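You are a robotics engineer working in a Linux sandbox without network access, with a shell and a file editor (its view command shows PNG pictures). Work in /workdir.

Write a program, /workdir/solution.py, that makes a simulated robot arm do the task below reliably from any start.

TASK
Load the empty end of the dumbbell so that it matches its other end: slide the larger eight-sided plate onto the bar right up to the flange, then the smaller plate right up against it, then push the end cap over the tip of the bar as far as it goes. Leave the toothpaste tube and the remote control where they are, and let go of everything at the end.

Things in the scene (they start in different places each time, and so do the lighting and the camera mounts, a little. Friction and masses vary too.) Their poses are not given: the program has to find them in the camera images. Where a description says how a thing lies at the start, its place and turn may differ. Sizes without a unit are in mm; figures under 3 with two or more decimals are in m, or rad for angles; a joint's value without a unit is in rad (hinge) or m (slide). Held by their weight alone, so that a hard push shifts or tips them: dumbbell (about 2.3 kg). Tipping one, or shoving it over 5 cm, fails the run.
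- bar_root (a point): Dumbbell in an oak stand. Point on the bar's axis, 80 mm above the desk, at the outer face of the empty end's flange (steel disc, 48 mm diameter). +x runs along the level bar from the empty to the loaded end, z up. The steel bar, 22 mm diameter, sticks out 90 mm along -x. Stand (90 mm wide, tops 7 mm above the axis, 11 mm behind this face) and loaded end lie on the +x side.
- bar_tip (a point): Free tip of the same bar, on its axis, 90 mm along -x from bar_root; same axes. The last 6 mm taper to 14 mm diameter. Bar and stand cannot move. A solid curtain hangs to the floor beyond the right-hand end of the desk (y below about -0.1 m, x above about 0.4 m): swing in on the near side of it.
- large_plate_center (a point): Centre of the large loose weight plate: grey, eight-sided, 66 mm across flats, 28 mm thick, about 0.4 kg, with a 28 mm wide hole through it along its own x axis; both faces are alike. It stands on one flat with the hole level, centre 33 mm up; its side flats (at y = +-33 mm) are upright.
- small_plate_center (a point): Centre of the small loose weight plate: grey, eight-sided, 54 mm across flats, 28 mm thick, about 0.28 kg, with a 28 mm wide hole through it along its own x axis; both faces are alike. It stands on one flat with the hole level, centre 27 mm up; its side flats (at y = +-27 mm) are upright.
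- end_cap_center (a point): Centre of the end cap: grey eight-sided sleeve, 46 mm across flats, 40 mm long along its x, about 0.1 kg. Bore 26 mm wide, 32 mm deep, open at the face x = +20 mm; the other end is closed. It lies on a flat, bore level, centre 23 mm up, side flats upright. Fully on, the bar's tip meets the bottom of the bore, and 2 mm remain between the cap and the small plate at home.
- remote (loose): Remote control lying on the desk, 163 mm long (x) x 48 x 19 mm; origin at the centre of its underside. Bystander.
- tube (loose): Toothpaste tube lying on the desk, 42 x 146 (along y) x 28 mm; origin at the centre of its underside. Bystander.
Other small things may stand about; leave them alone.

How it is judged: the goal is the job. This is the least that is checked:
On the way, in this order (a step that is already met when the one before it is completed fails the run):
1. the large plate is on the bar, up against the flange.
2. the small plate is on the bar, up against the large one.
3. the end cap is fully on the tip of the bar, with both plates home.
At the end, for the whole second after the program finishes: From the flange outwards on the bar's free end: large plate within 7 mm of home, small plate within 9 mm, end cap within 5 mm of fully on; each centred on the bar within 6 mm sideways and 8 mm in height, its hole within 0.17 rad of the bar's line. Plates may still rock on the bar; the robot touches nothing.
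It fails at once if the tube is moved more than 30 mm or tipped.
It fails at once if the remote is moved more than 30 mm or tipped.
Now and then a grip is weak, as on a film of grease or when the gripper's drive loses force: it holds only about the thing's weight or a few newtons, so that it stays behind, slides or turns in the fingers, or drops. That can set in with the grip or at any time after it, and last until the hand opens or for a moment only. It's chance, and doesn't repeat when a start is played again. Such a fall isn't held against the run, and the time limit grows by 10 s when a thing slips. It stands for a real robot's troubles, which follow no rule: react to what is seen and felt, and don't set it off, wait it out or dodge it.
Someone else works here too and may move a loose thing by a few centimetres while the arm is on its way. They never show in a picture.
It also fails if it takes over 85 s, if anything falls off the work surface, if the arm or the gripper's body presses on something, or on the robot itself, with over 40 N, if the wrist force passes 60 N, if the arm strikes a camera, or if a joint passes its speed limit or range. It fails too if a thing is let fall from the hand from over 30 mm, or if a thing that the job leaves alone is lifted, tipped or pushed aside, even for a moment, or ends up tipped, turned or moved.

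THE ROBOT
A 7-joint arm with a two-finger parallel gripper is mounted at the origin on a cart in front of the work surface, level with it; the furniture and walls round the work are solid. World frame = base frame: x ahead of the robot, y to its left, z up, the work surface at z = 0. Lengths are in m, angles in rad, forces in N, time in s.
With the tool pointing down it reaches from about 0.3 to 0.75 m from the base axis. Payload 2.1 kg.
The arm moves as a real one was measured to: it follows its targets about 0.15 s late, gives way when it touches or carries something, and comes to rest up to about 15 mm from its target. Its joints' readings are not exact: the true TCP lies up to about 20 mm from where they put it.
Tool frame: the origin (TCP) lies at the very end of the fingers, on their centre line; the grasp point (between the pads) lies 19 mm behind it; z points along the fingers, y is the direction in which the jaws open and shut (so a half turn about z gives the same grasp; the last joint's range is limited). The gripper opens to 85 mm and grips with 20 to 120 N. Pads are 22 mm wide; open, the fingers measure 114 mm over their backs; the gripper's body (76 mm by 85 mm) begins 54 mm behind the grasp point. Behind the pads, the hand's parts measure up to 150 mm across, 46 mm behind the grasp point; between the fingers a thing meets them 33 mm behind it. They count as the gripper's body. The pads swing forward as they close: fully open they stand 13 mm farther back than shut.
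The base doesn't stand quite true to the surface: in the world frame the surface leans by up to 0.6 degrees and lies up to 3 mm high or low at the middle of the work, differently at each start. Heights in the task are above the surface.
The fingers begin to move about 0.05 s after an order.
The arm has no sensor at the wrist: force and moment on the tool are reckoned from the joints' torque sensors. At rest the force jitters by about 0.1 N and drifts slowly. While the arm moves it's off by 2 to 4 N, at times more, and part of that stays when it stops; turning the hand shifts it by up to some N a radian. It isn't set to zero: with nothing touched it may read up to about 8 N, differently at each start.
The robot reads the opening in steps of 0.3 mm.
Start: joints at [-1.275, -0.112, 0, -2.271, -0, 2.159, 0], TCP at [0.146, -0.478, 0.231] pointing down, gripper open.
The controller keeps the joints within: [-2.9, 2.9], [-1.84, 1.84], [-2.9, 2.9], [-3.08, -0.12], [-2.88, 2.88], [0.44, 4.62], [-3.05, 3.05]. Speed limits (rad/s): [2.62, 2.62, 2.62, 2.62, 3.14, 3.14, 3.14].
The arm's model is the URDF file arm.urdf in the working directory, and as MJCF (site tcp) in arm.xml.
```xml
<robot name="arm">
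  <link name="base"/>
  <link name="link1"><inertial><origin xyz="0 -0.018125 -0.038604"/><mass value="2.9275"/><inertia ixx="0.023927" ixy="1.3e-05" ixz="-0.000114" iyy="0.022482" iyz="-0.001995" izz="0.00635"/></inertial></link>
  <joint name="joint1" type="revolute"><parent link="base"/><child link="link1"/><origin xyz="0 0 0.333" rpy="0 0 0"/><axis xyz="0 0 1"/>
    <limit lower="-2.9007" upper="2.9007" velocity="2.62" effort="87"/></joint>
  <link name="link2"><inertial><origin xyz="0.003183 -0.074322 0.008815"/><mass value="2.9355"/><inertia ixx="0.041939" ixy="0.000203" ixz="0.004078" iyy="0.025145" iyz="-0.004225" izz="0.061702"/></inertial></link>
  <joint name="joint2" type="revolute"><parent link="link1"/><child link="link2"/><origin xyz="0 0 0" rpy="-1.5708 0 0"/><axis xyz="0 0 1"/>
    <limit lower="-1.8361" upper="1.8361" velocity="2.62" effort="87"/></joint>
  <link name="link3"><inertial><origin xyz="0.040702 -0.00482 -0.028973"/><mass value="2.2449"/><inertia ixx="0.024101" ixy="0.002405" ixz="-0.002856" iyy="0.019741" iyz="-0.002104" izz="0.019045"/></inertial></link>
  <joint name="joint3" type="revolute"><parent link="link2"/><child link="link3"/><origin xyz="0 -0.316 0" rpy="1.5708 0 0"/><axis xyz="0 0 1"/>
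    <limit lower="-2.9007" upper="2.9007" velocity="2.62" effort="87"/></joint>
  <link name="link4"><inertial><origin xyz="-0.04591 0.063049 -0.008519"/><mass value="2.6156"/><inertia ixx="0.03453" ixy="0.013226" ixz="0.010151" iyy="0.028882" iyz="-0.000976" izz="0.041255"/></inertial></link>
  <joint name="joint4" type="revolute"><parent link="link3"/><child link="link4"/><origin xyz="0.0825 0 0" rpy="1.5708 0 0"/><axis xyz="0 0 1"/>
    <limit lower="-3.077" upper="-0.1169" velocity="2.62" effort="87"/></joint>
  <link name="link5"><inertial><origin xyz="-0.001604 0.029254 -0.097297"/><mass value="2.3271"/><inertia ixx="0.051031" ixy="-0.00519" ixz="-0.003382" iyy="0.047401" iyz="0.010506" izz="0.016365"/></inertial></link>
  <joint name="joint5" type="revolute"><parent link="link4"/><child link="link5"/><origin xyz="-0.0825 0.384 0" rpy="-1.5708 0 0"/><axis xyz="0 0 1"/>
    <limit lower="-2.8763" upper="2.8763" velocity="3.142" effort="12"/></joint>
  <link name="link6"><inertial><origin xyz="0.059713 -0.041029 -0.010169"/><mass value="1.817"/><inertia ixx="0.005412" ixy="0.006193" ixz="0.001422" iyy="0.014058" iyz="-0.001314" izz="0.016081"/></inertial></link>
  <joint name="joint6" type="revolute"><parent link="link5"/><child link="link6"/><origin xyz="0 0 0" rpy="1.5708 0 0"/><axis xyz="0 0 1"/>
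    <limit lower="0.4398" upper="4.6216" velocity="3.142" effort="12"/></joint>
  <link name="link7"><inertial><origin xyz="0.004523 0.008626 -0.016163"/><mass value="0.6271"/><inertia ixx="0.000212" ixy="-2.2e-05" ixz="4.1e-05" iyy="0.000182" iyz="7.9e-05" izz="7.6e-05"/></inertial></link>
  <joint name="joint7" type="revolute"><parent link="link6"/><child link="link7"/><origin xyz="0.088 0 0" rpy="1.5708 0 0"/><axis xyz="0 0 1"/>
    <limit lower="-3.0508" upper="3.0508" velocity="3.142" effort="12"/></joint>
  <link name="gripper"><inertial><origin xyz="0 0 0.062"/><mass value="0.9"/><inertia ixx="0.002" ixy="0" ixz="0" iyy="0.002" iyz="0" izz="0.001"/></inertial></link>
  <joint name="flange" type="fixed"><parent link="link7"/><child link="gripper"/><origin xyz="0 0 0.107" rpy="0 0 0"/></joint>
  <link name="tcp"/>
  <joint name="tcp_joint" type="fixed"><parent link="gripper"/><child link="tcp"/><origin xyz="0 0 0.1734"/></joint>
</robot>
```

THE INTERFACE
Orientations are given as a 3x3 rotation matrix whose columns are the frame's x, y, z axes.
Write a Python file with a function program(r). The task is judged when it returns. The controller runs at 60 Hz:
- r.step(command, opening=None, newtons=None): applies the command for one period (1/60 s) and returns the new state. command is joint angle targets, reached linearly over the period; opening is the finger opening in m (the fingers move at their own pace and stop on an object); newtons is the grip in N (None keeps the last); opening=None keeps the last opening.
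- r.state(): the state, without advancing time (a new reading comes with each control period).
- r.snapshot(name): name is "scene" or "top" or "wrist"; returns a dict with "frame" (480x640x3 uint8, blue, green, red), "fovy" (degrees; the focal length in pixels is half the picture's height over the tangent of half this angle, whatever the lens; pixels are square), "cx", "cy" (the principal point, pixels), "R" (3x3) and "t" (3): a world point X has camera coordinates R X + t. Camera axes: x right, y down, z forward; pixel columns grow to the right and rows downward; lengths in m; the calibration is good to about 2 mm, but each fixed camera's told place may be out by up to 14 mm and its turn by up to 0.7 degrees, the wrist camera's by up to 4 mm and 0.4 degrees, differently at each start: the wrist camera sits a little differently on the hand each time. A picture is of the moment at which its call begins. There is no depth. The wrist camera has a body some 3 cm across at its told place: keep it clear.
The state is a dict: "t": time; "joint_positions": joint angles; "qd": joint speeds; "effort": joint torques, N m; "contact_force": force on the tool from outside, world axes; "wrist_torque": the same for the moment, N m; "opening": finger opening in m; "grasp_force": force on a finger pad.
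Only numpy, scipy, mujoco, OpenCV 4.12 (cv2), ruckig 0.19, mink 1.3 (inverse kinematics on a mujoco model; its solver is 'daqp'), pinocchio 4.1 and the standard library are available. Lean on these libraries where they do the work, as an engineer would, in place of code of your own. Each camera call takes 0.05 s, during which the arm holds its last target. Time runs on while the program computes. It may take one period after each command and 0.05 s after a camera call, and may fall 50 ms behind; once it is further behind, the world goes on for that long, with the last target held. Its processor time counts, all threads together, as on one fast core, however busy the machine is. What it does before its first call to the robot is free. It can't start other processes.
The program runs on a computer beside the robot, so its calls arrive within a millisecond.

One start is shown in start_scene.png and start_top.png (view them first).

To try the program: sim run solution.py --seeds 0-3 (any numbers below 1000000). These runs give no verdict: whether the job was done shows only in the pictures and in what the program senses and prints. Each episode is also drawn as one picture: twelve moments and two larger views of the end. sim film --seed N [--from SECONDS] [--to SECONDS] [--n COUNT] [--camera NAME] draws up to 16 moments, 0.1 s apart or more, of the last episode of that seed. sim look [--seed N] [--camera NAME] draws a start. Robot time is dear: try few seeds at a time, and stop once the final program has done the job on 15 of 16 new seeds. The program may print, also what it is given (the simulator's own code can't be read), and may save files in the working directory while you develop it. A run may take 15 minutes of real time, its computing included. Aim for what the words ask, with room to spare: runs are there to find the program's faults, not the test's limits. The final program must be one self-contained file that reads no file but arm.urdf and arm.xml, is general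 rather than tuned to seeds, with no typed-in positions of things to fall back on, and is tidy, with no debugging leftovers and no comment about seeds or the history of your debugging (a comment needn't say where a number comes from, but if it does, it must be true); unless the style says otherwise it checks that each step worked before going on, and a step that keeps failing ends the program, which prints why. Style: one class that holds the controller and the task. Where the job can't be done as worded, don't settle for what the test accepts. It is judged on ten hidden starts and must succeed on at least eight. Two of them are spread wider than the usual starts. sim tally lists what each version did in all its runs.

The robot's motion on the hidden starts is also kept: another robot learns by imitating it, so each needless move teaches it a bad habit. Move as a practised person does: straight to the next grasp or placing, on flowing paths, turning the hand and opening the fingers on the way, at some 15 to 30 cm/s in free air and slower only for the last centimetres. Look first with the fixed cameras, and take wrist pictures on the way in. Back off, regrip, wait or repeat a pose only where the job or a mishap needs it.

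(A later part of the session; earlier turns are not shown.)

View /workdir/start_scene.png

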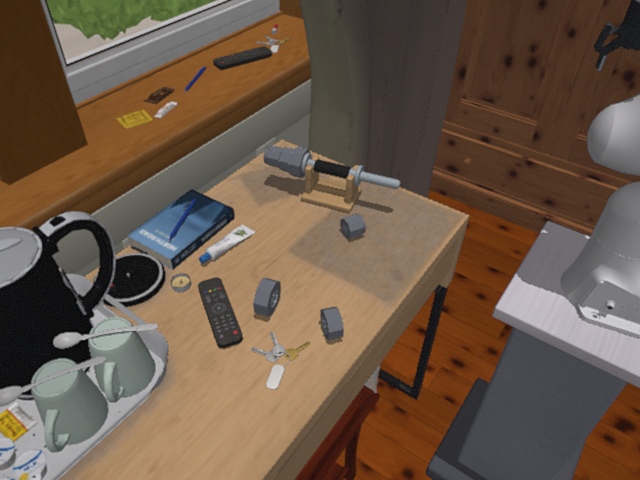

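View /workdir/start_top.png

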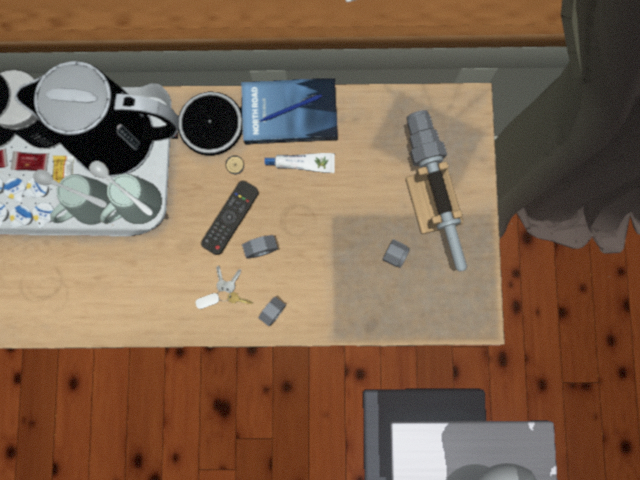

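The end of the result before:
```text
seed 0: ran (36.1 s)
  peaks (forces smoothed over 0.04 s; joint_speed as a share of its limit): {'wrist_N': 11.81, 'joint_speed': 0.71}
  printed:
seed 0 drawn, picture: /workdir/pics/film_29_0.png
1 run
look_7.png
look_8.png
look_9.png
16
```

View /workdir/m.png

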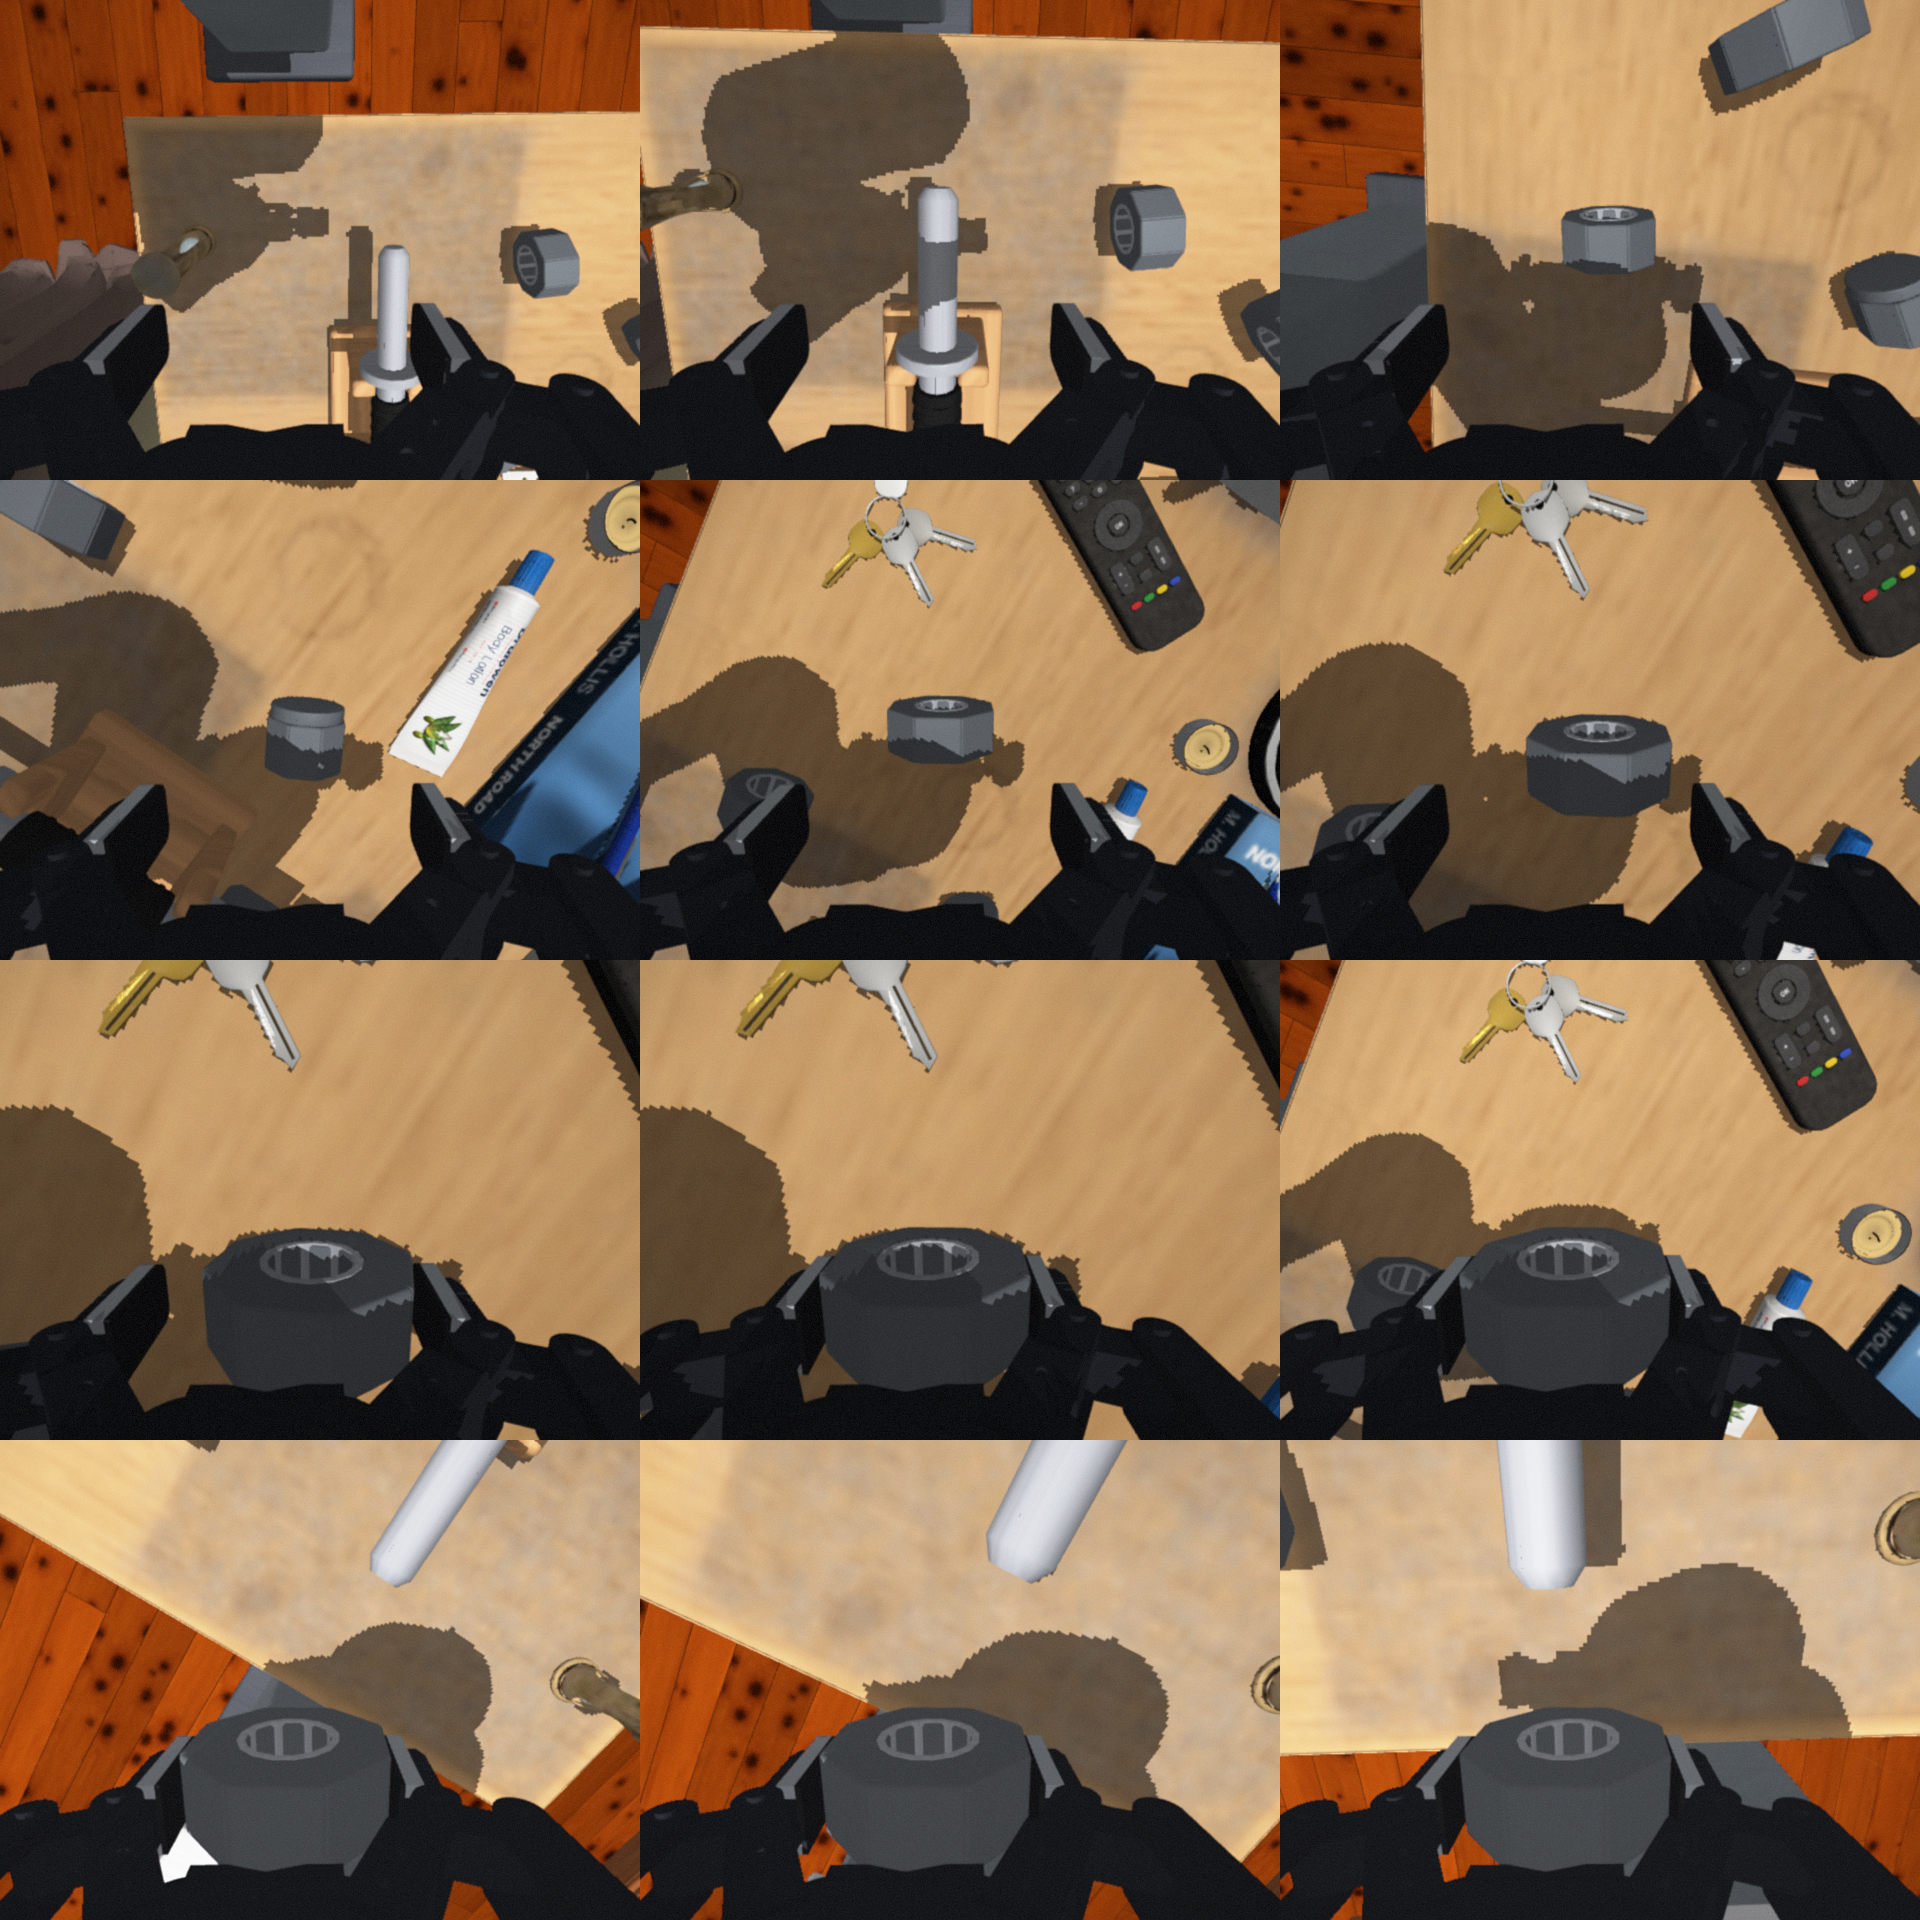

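```bash
cd /workdir; python -c "import matplotlib; print(matplotlib.__version__)"; cat > kin.py <<'E'
import mujoco,numpy as np,pickle,cv2
np.set_printoptions(precision=3,suppress=True,linewidth=170)
m=mujoco.MjModel.from_xml_path('arm.xml');d=mujoco.MjData(m)
def fk(q):
    d.qpos[:]=q;mujoco.mj_kinematics(m,d);return d.site_xpos[0].copy(),d.site_xmat[0].reshape(3,3).copy()
def plot(t,series,fn,W=1800,H=240):
    ims=[];cols=[(0,0,220),(0,150,0),(220,0,0),(0,160,200),(200,0,200),(160,160,0),(0,0,0)]
    for name,Y,*lim in series:
        Y=np.array(Y).reshape(len(t),-1);im=np.full((H,W,3),255,np.uint8)
        lo,hi=lim if lim else (np.nanmin(Y),np.nanmax(Y)+1e-9)
        X=(t-t[0])/(t[-1]-t[0])*(W-70)+60
        for v in np.linspace(lo,hi,5):
            y=int(H-10-(v-lo)/(hi-lo)*(H-20));cv2.line(im,(60,y),(W,y),(215,215,215));cv2.putText(im,f'{v:.3g}',(0,y+4),0,.45,(0,0,0))
        for s in np.arange(np.ceil(t[0]),t[-1]):
            x=int((s-t[0])/(t[-1]-t[0])*(W-70)+60);cv2.line(im,(x,0),(x,H),(225,225,225));cv2.putText(im,f'{s:.0f}',(x,H-2),0,.4,(0,0,0))
        for k in range(Y.shape[1]):
            cv2.polylines(im,[(np.c_[X,np.clip(H-10-(Y[:,k]-lo)/(hi-lo)*(H-20),0,H)]*16).astype(np.int32)],False,cols[k%7],1,cv2.LINE_AA,4)
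        cv2.putText(im,name,(70,20),0,.6,(0,0,0));ims.append(im)
    cv2.imwrite(fn,np.vstack(ims))
E
cat > t3.py <<'E'
from kin import *
log,pics=pickle.load(open('data/p_0.pkl','rb'))
t=np.array([s['t'] for c,s in log]);C=np.array([c for c,s in log]);Q=np.array([s['joint_positions'] for c,s in log])
Cd=np.array([np.interp(t-0.15,t,C[:,j]) for j in range(7)]).T
P=np.array([fk(q)[0] for q in Q]);Pd=np.array([fk(q)[0] for q in Cd])
plot(t,[('p',P),('err mm',(P-Pd)*1000,-16,16),('qerr1-4 mrad',(Q-Cd)[:,:4]*1000,-30,30),('qerr5-7',(Q-Cd)[:,4:]*1000,-60,60),('F',[s['contact_force'] for c,s in log]),('M',[s['wrist_torque'] for c,s in log]),('open',[[s['opening']*1000,s['grasp_force']] for c,s in log])],'m.png')
QD=np.array([s['qd'] for c,s in log])
V=np.gradient(Q,t,axis=0);A=np.gradient(np.gradient(C,t,axis=0),t,axis=0)
for j in range(7):
    k=np.abs(V[:,j])>0.03
    X=np.c_[V[:,j],np.sign(V[:,j]),A[:,j],np.ones(len(t))][k];y=(C-Q)[k,j]
    if k.sum()>10: c=np.linalg.lstsq(X,y,rcond=None)[0];print(j,k.sum(),c.round(4),np.std(y-X@c).round(4))
print(Q[-20:].std(0)*1000)
for w,s in pics:
    p,R=fk(s['joint_positions']);Rc=np.array(w['R']);print(R.T@(-Rc.T@w['t']-p)*1000,s['opening'],s['contact_force'])
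E
python t3.py
```

View /workdir/m.png

```text
0 567 [0.158 0.009 0.013 0.   ] 0.0061
1 737 [ 0.25   0.006  0.034 -0.011] 0.016
2 81 [ 0.139  0.005 -0.048 -0.001] 0.0091
3 598 [0.245 0.002 0.028 0.002] 0.011
4 31 [ 0.018  0.018 -0.029 -0.002] 0.0026
5 566 [ 0.234  0.016  0.022 -0.004] 0.019
6 803 [0.205 0.004 0.013 0.004] 0.0116
[0.002 0.002 0.002 0.002 0.002 0.02  0.002]
[ -67.274  -13.023 -143.507] 0.08544900000000001 [-4.947 -0.093 -5.255]
[ -67.274  -13.025 -143.504] 0.08544900000000001 [-4.472 -0.581 -4.521]
[ -67.271  -13.028 -143.505] 0.08544900000000001 [ 3.2    2.967 -4.825]
[ -67.277  -13.027 -143.506] 0.08544900000000001 [-1.308  1.348 -3.346]
[ -67.276  -13.027 -143.509] 0.08544900000000001 [ 2.298  2.12  -5.582]
[ -67.274  -13.029 -143.509] 0.08544900000000001 [-0.345  2.785 -3.544]
[ -67.275  -13.027 -143.507] 0.08544900000000001 [ 1.255  2.776 -3.397]
[ -67.277  -13.028 -143.509] 0.064974 [-0.186  3.981 -3.979]
[ -67.278  -13.025 -143.503] 0.064974 [ 2.119  3.258 -8.719]
[ -67.274  -13.029 -143.508] 0.064974 [ 6.961  0.201 -9.851]
[ -67.272  -13.031 -143.505] 0.064974 [ 5.084 -1.116 -8.293]
[ -67.274  -13.033 -143.506] 0.064974 [ 3.788 -2.53  -9.888]
[ -67.275  -13.032 -143.506] 0.064974 [ 3.298 -2.182 -9.931]
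[ -67.273  -13.029 -143.506] 0.064974 [ 3.432 -2.659 -9.284]
[ -67.277  -13.03  -143.509] 0.064974 [ 3.53  -4.199 -7.385]
[ -67.275  -13.029 -143.506] 0.064974 [ 5.077 -4.494 -7.703]
Traceback (most recent call last):
  File "<string>", line 1, in <module>
    import matplotlib; print(matplotlib.__version__)
    ^^^^^^^^^^^^^^^^^
ModuleNotFoundError: No module named 'matplotlib'
```

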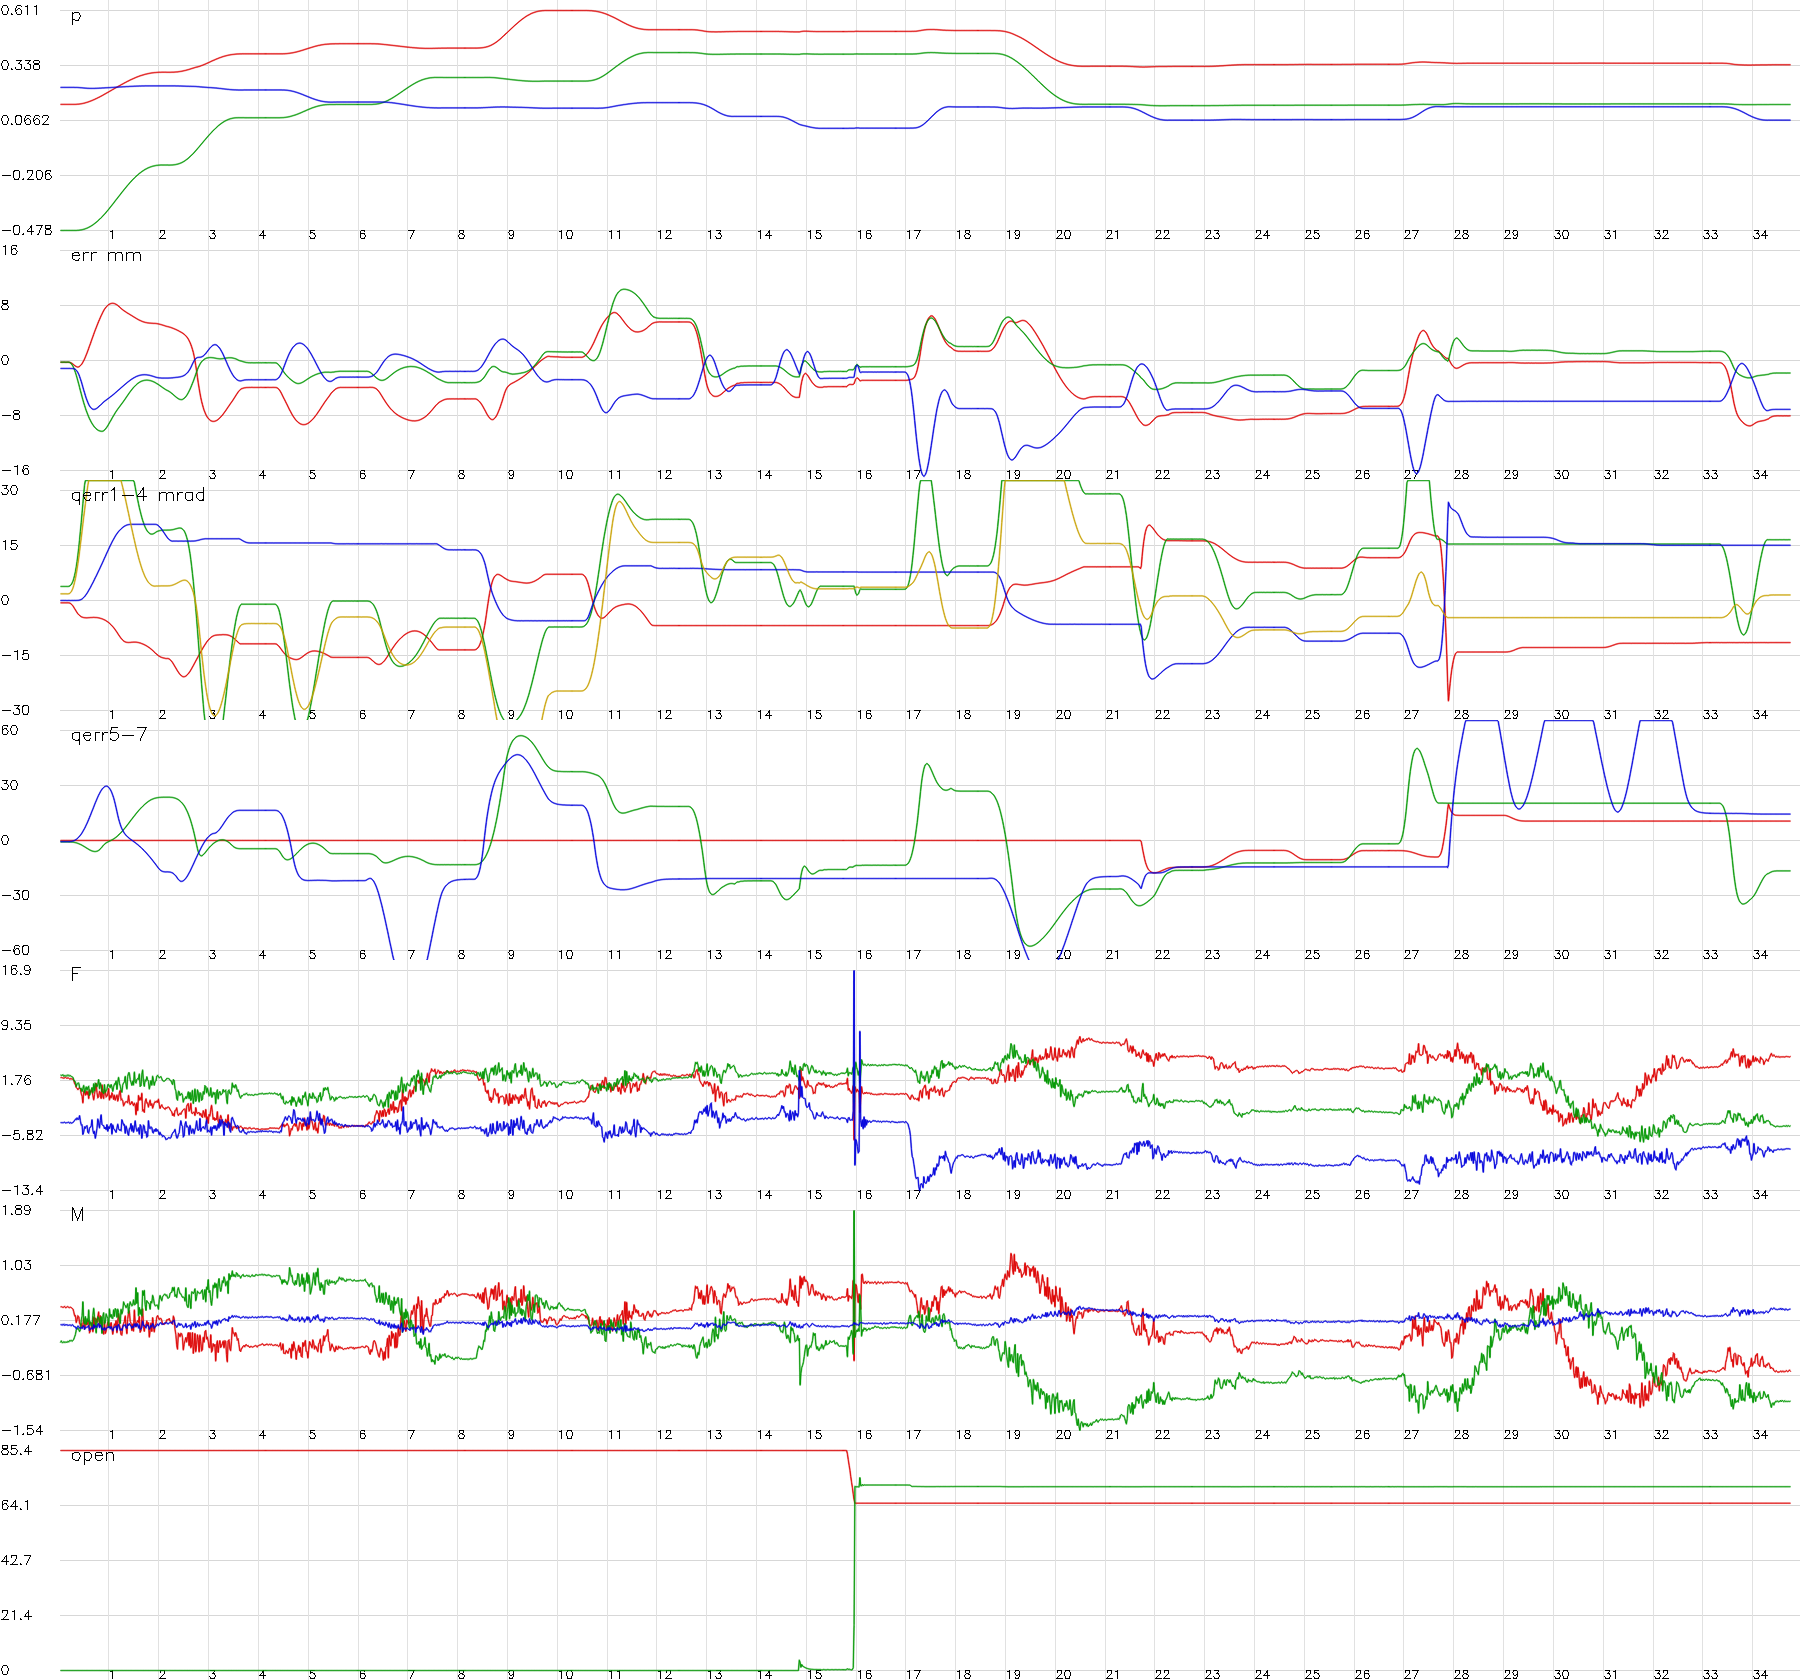

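```bash
cd /workdir; cat > t4.py <<'E'
from kin import *
from scipy.optimize import least_squares
from scipy.ndimage import gaussian_filter1d as gf
log,pics=pickle.load(open('data/p_0.pkl','rb'))
t0=np.array([s['t'] for c,s in log]);C0=np.array([c for c,s in log]);Q0=np.array([s['joint_positions'] for c,s in log])
t=np.arange(t0[0],t0[-1],1/60)
I=lambda X,dt=0:np.array([np.interp(t-dt,t0,X[:,j]) for j in range(7)]).T
Q=I(Q0);V=np.gradient(gf(Q,1,axis=0),t,axis=0);A=np.gradient(V,t,axis=0)
J=[];ID=[]
for q,v,a in zip(Q,V,A):
    d.qpos[:]=q;d.qvel[:]=0;mujoco.mj_forward(m,d);g=d.qfrc_bias.copy();d.qvel[:]=v;mujoco.mj_forward(m,d)
    j=np.zeros((6,7));mujoco.mj_jacSite(m,d,j[:3],j[3:],0);J.append(j);r=np.zeros(7);mujoco.mj_mulM(m,d,r,a);ID.append(r+d.qfrc_bias-g)
J=np.array(J);ID=np.array(ID)
load=(t>17.2)*1.0;ok=((t<14.5)|(t>17.3))[:,None]&(np.abs(V)>0.01)
def res(x,full=False):
    Kq,Dq,fr=x[:7],x[7:14],x[14:21];kx,kr,dx,dr,dt,w=x[21:27];b=x[27:34]
    E=I(C0,dt)-Q
    W=np.einsum('nij,nj->ni',J,E)*np.repeat([kx,kr],3)-np.einsum('nij,nj->ni',J,V)*np.repeat([dx,dr],3);W[:,2]-=w*load
    tau=Kq*E-Dq*V+np.einsum('nij,ni->nj',J,W)-ID-b
    if full: return tau
    return np.r_[(tau-fr*np.sign(V))[ok],(x[:7]-x0[:7])*pw,b*1]
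x0=np.r_[40,30,50,25,35,25,10,4,6,5,5,3,2,1,[.5]*7,750,15,37,2,0.01,4,[0]*7]
for pw in (10,):
    s=least_squares(res,x0,loss='soft_l1',f_scale=.1,x_scale=np.abs(x0)+.01);x=s.x
    print(x[:7],x[7:14],x[14:21],x[21:27],x[27:],np.std(s.fun),sep='\n')
tau=res(x,True)
plot(t,[(f'j{j+1}',np.c_[tau[:,j],x[14+j]*np.sign(V[:,j])*(np.abs(V[:,j])>0.003)],-2,2) for j in range(7)],'m.png')
E
python t4.py
```

View /workdir/m.png

```text
[40.    30.682 49.998 24.986 35.    25.     5.243]
[ 6.968  5.062 11.566  6.548  4.515  3.44   0.855]
[0.733 0.708 0.425 0.489 0.494 0.853 0.088]
[222.917  -0.088  16.706   0.055   0.009   2.301]
[ 0.05  -0.622  0.022  0.391  0.067 -0.007  0.001]
0.8651005674108929
```

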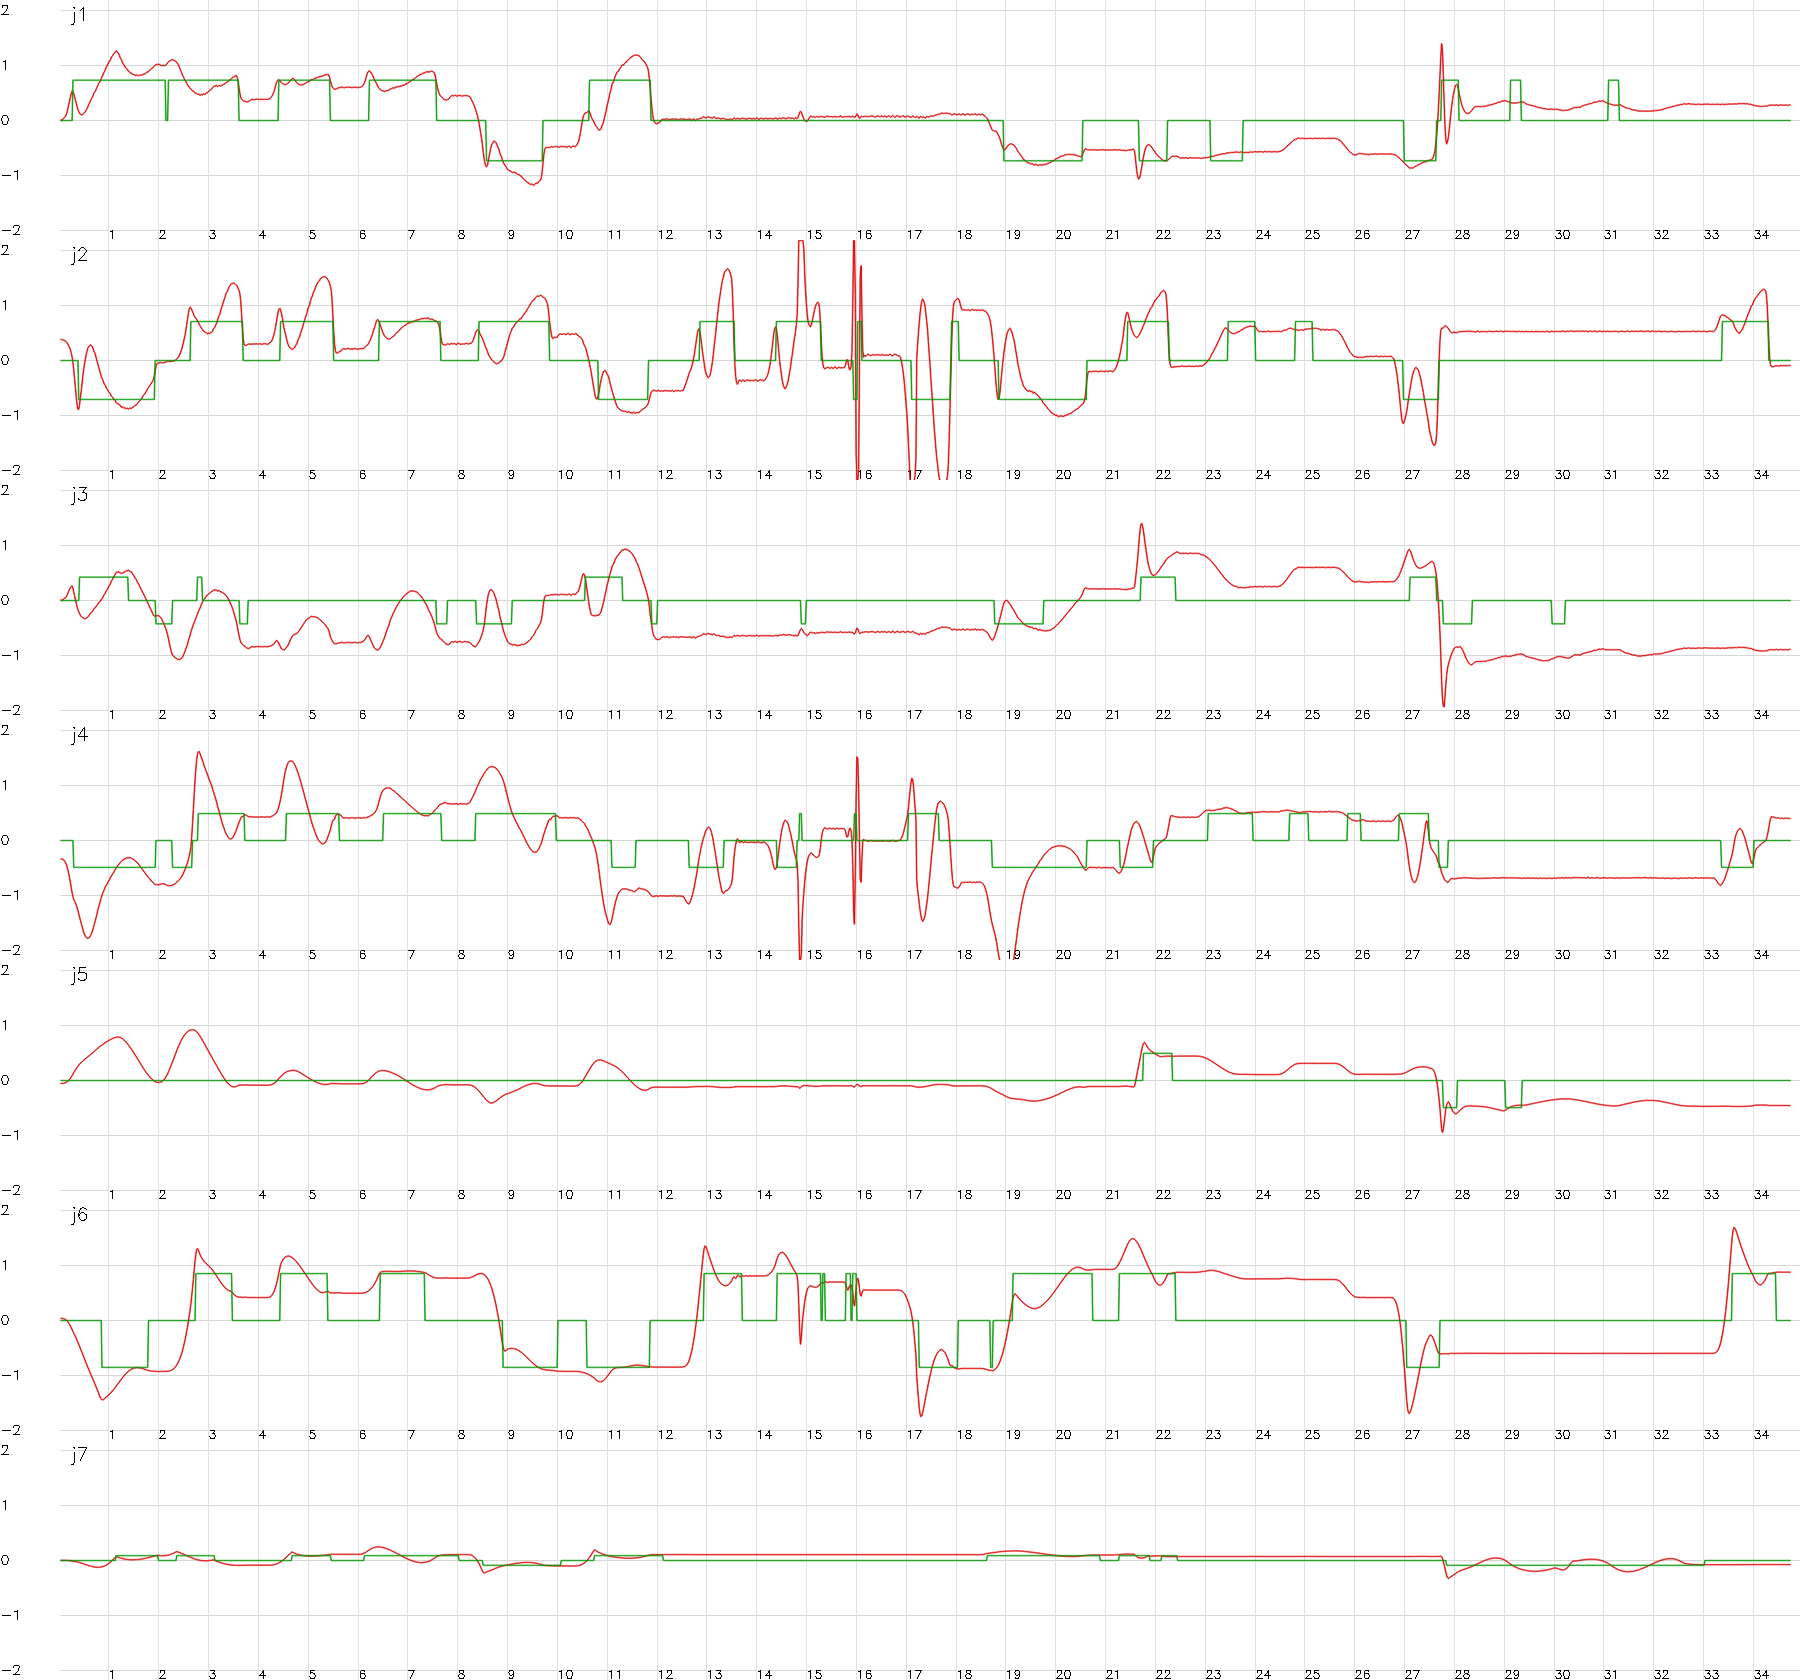

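```bash
cd /workdir; python - <<'E'
s=open('t4.py').read()
s=s[:s.index('def res')]+'''
def res(x,full=False):
    Kq,Dq,fr=x[:7],x[7:14],x[14:21];kx,kr,dx,dr,dt,w=x[21:27];b=x[27:34]
    E=I(C0,dt)-Q
    W=np.einsum('nij,nj->ni',J,E)*np.repeat([kx,kr],3)-np.einsum('nij,nj->ni',J,V)*np.repeat([dx,dr],3);W[:,2]-=w*load
    tau=Kq*E-Dq*V+np.einsum('nij,ni->nj',J,W)-ID*x[34]-b
    if full: return tau
    return np.r_[(tau-fr*np.sign(V))[ok],(x[:7]-x0[:7])*pw,b*1,(x[21:23]-x0[21:23])*pw]
for kx in (400,750):
  x0=np.r_[40,30,50,25,35,25,10,4,6,5,5,3,2,1,[.5]*7,kx,15,37,2,0.01,4,[0]*7,1]
  for pw in (100,):
    s=least_squares(res,x0,loss='soft_l1',f_scale=.3,x_scale=np.abs(x0)+.01);x=s.x
    s=least_squares(res,x0,x_scale=np.abs(x0)+.01);x=s.x
    print(x[:7],x[7:14],x[14:21],x[21:27],x[27:],np.std(s.fun),sep='\\n')
  tau=res(x,True)
  plot(t,[(f'j{j+1}',np.c_[tau[:,j],x[14+j]*np.sign(V[:,j])*(np.abs(V[:,j])>0.003)],-3,3) for j in range(7)],f'm{kx}.png',H=180)
'''
open('t5.py','w').write(s)
E
python t5.py
```

View /workdir/m400.png

```text
[40. 30. 50. 25. 35. 25. 10.]
[4.239 4.126 4.427 4.73  2.298 1.671 0.844]
[0.728 0.385 0.697 0.841 0.792 1.336 0.479]
[400.     14.999   5.802   1.659   0.088   4.154]
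[-0.203 -0.728 -0.24   0.567  0.128  0.078  0.042  0.588]
0.39012999233323725
[40.    30.    50.    25.    35.    25.001 10.   ]
[4.368 4.246 7.423 4.854 1.578 1.273 0.7  ]
[0.74  0.413 0.738 1.325 0.826 1.819 0.487]
[750.     14.999  17.956   1.613   0.096   6.782]
[-0.306 -1.128 -0.398  1.107  0.131  0.18   0.046  0.874]
0.6900109499631253
```

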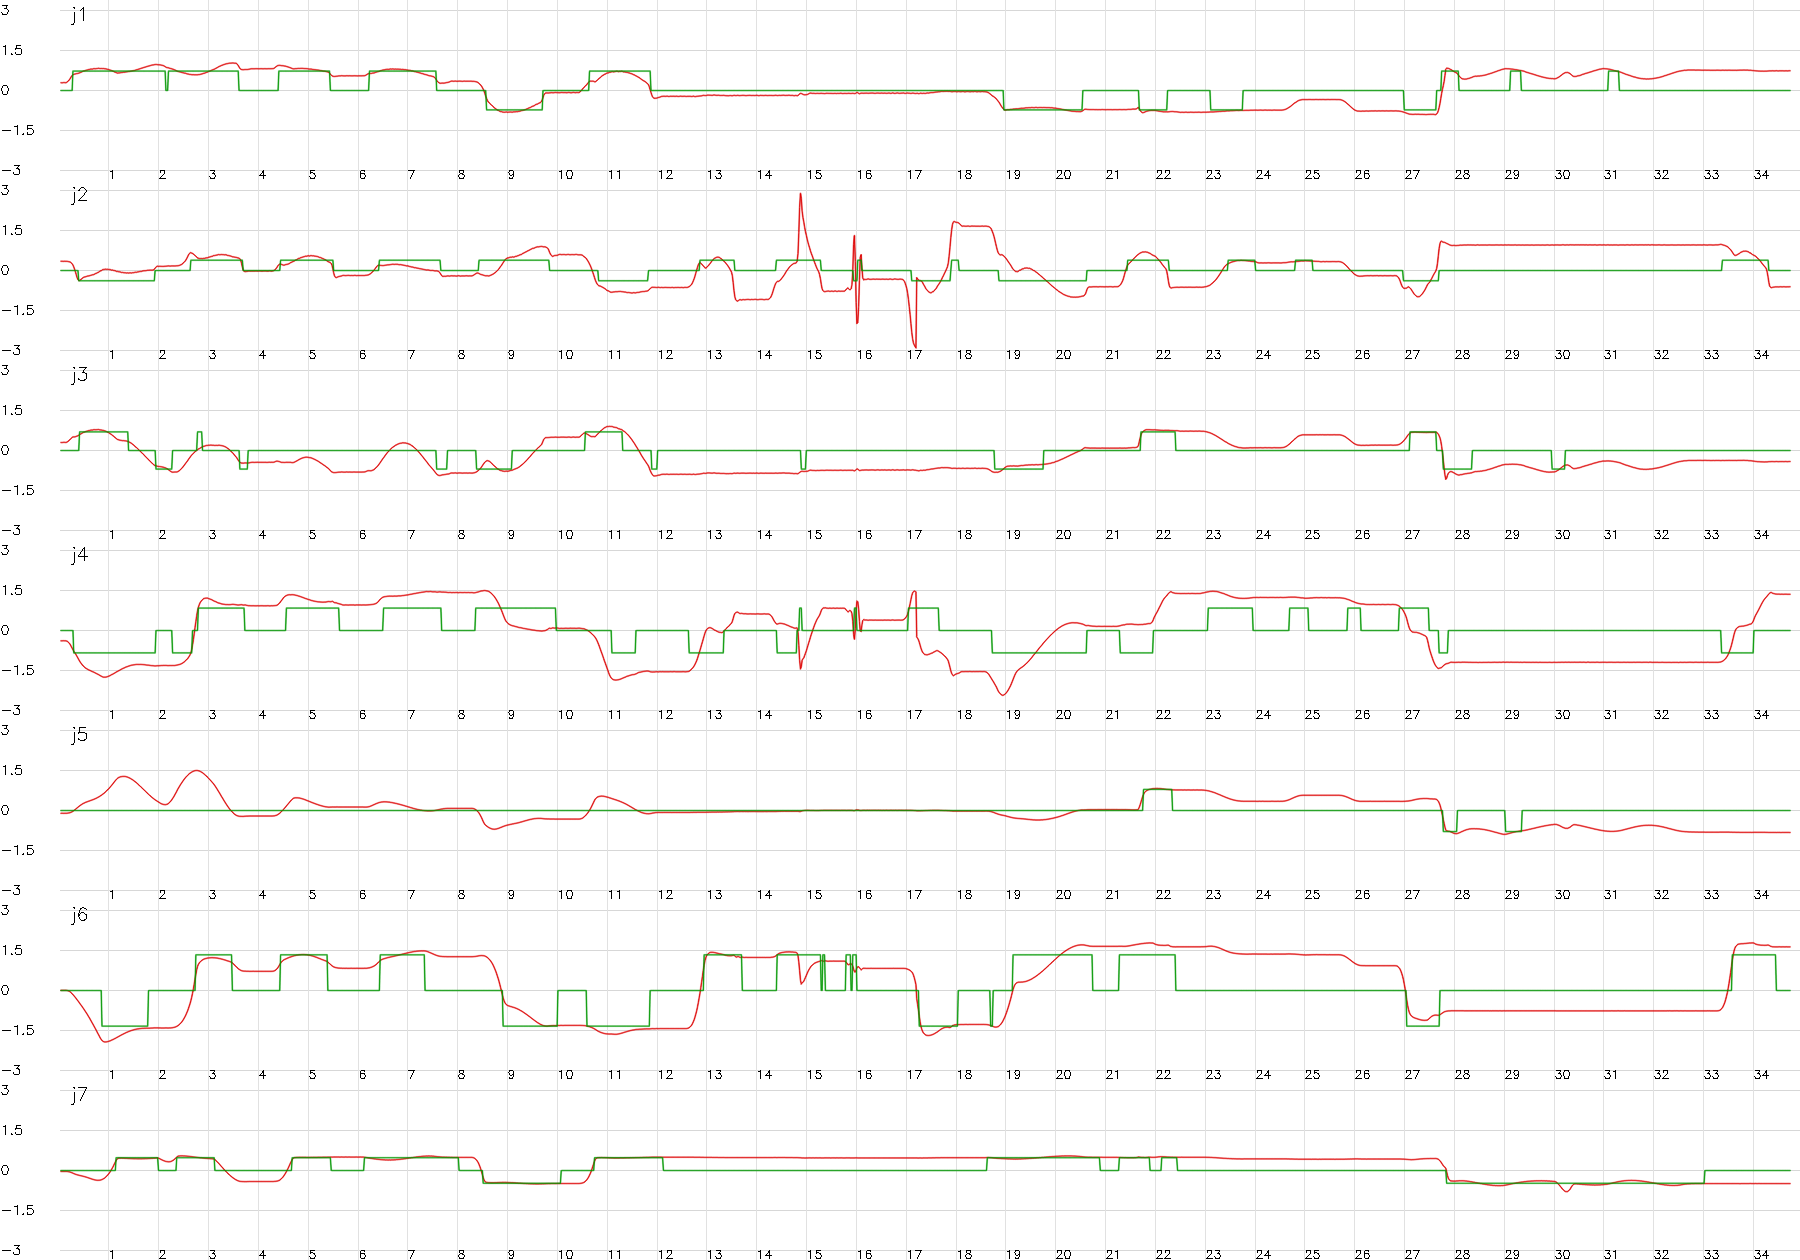

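```bash
cd /workdir; sed -i 's/mujoco.mj_jacSite(m,d,j\[:3\],j\[3:\],0)/mujoco.mj_jacBody(m,d,j[:3],j[3:],m.body("gripper").id)/' t5.py; python t5.py
```

View /workdir/m750.png

```text
[40. 30. 50. 25. 35. 25. 10.]
[4.365 5.632 2.583 4.654 3.348 1.955 0.973]
[0.767 0.785 0.704 0.595 0.754 0.857 0.477]
[400.     15.     10.103   1.787   0.078   3.158]
[-0.243 -0.872 -0.216  0.377  0.124  0.042  0.041  0.65 ]
0.17387718794638737
[40. 30. 50. 25. 35. 25. 10.]
[4.817 6.477 5.338 5.404 3.552 1.854 0.972]
[0.836 1.243 0.755 0.887 0.756 0.927 0.488]
[750.     15.     36.748   1.979   0.07    4.798]
[-0.36  -1.435 -0.355  0.792  0.119  0.112  0.045  1.083]
0.18575089629684777
```

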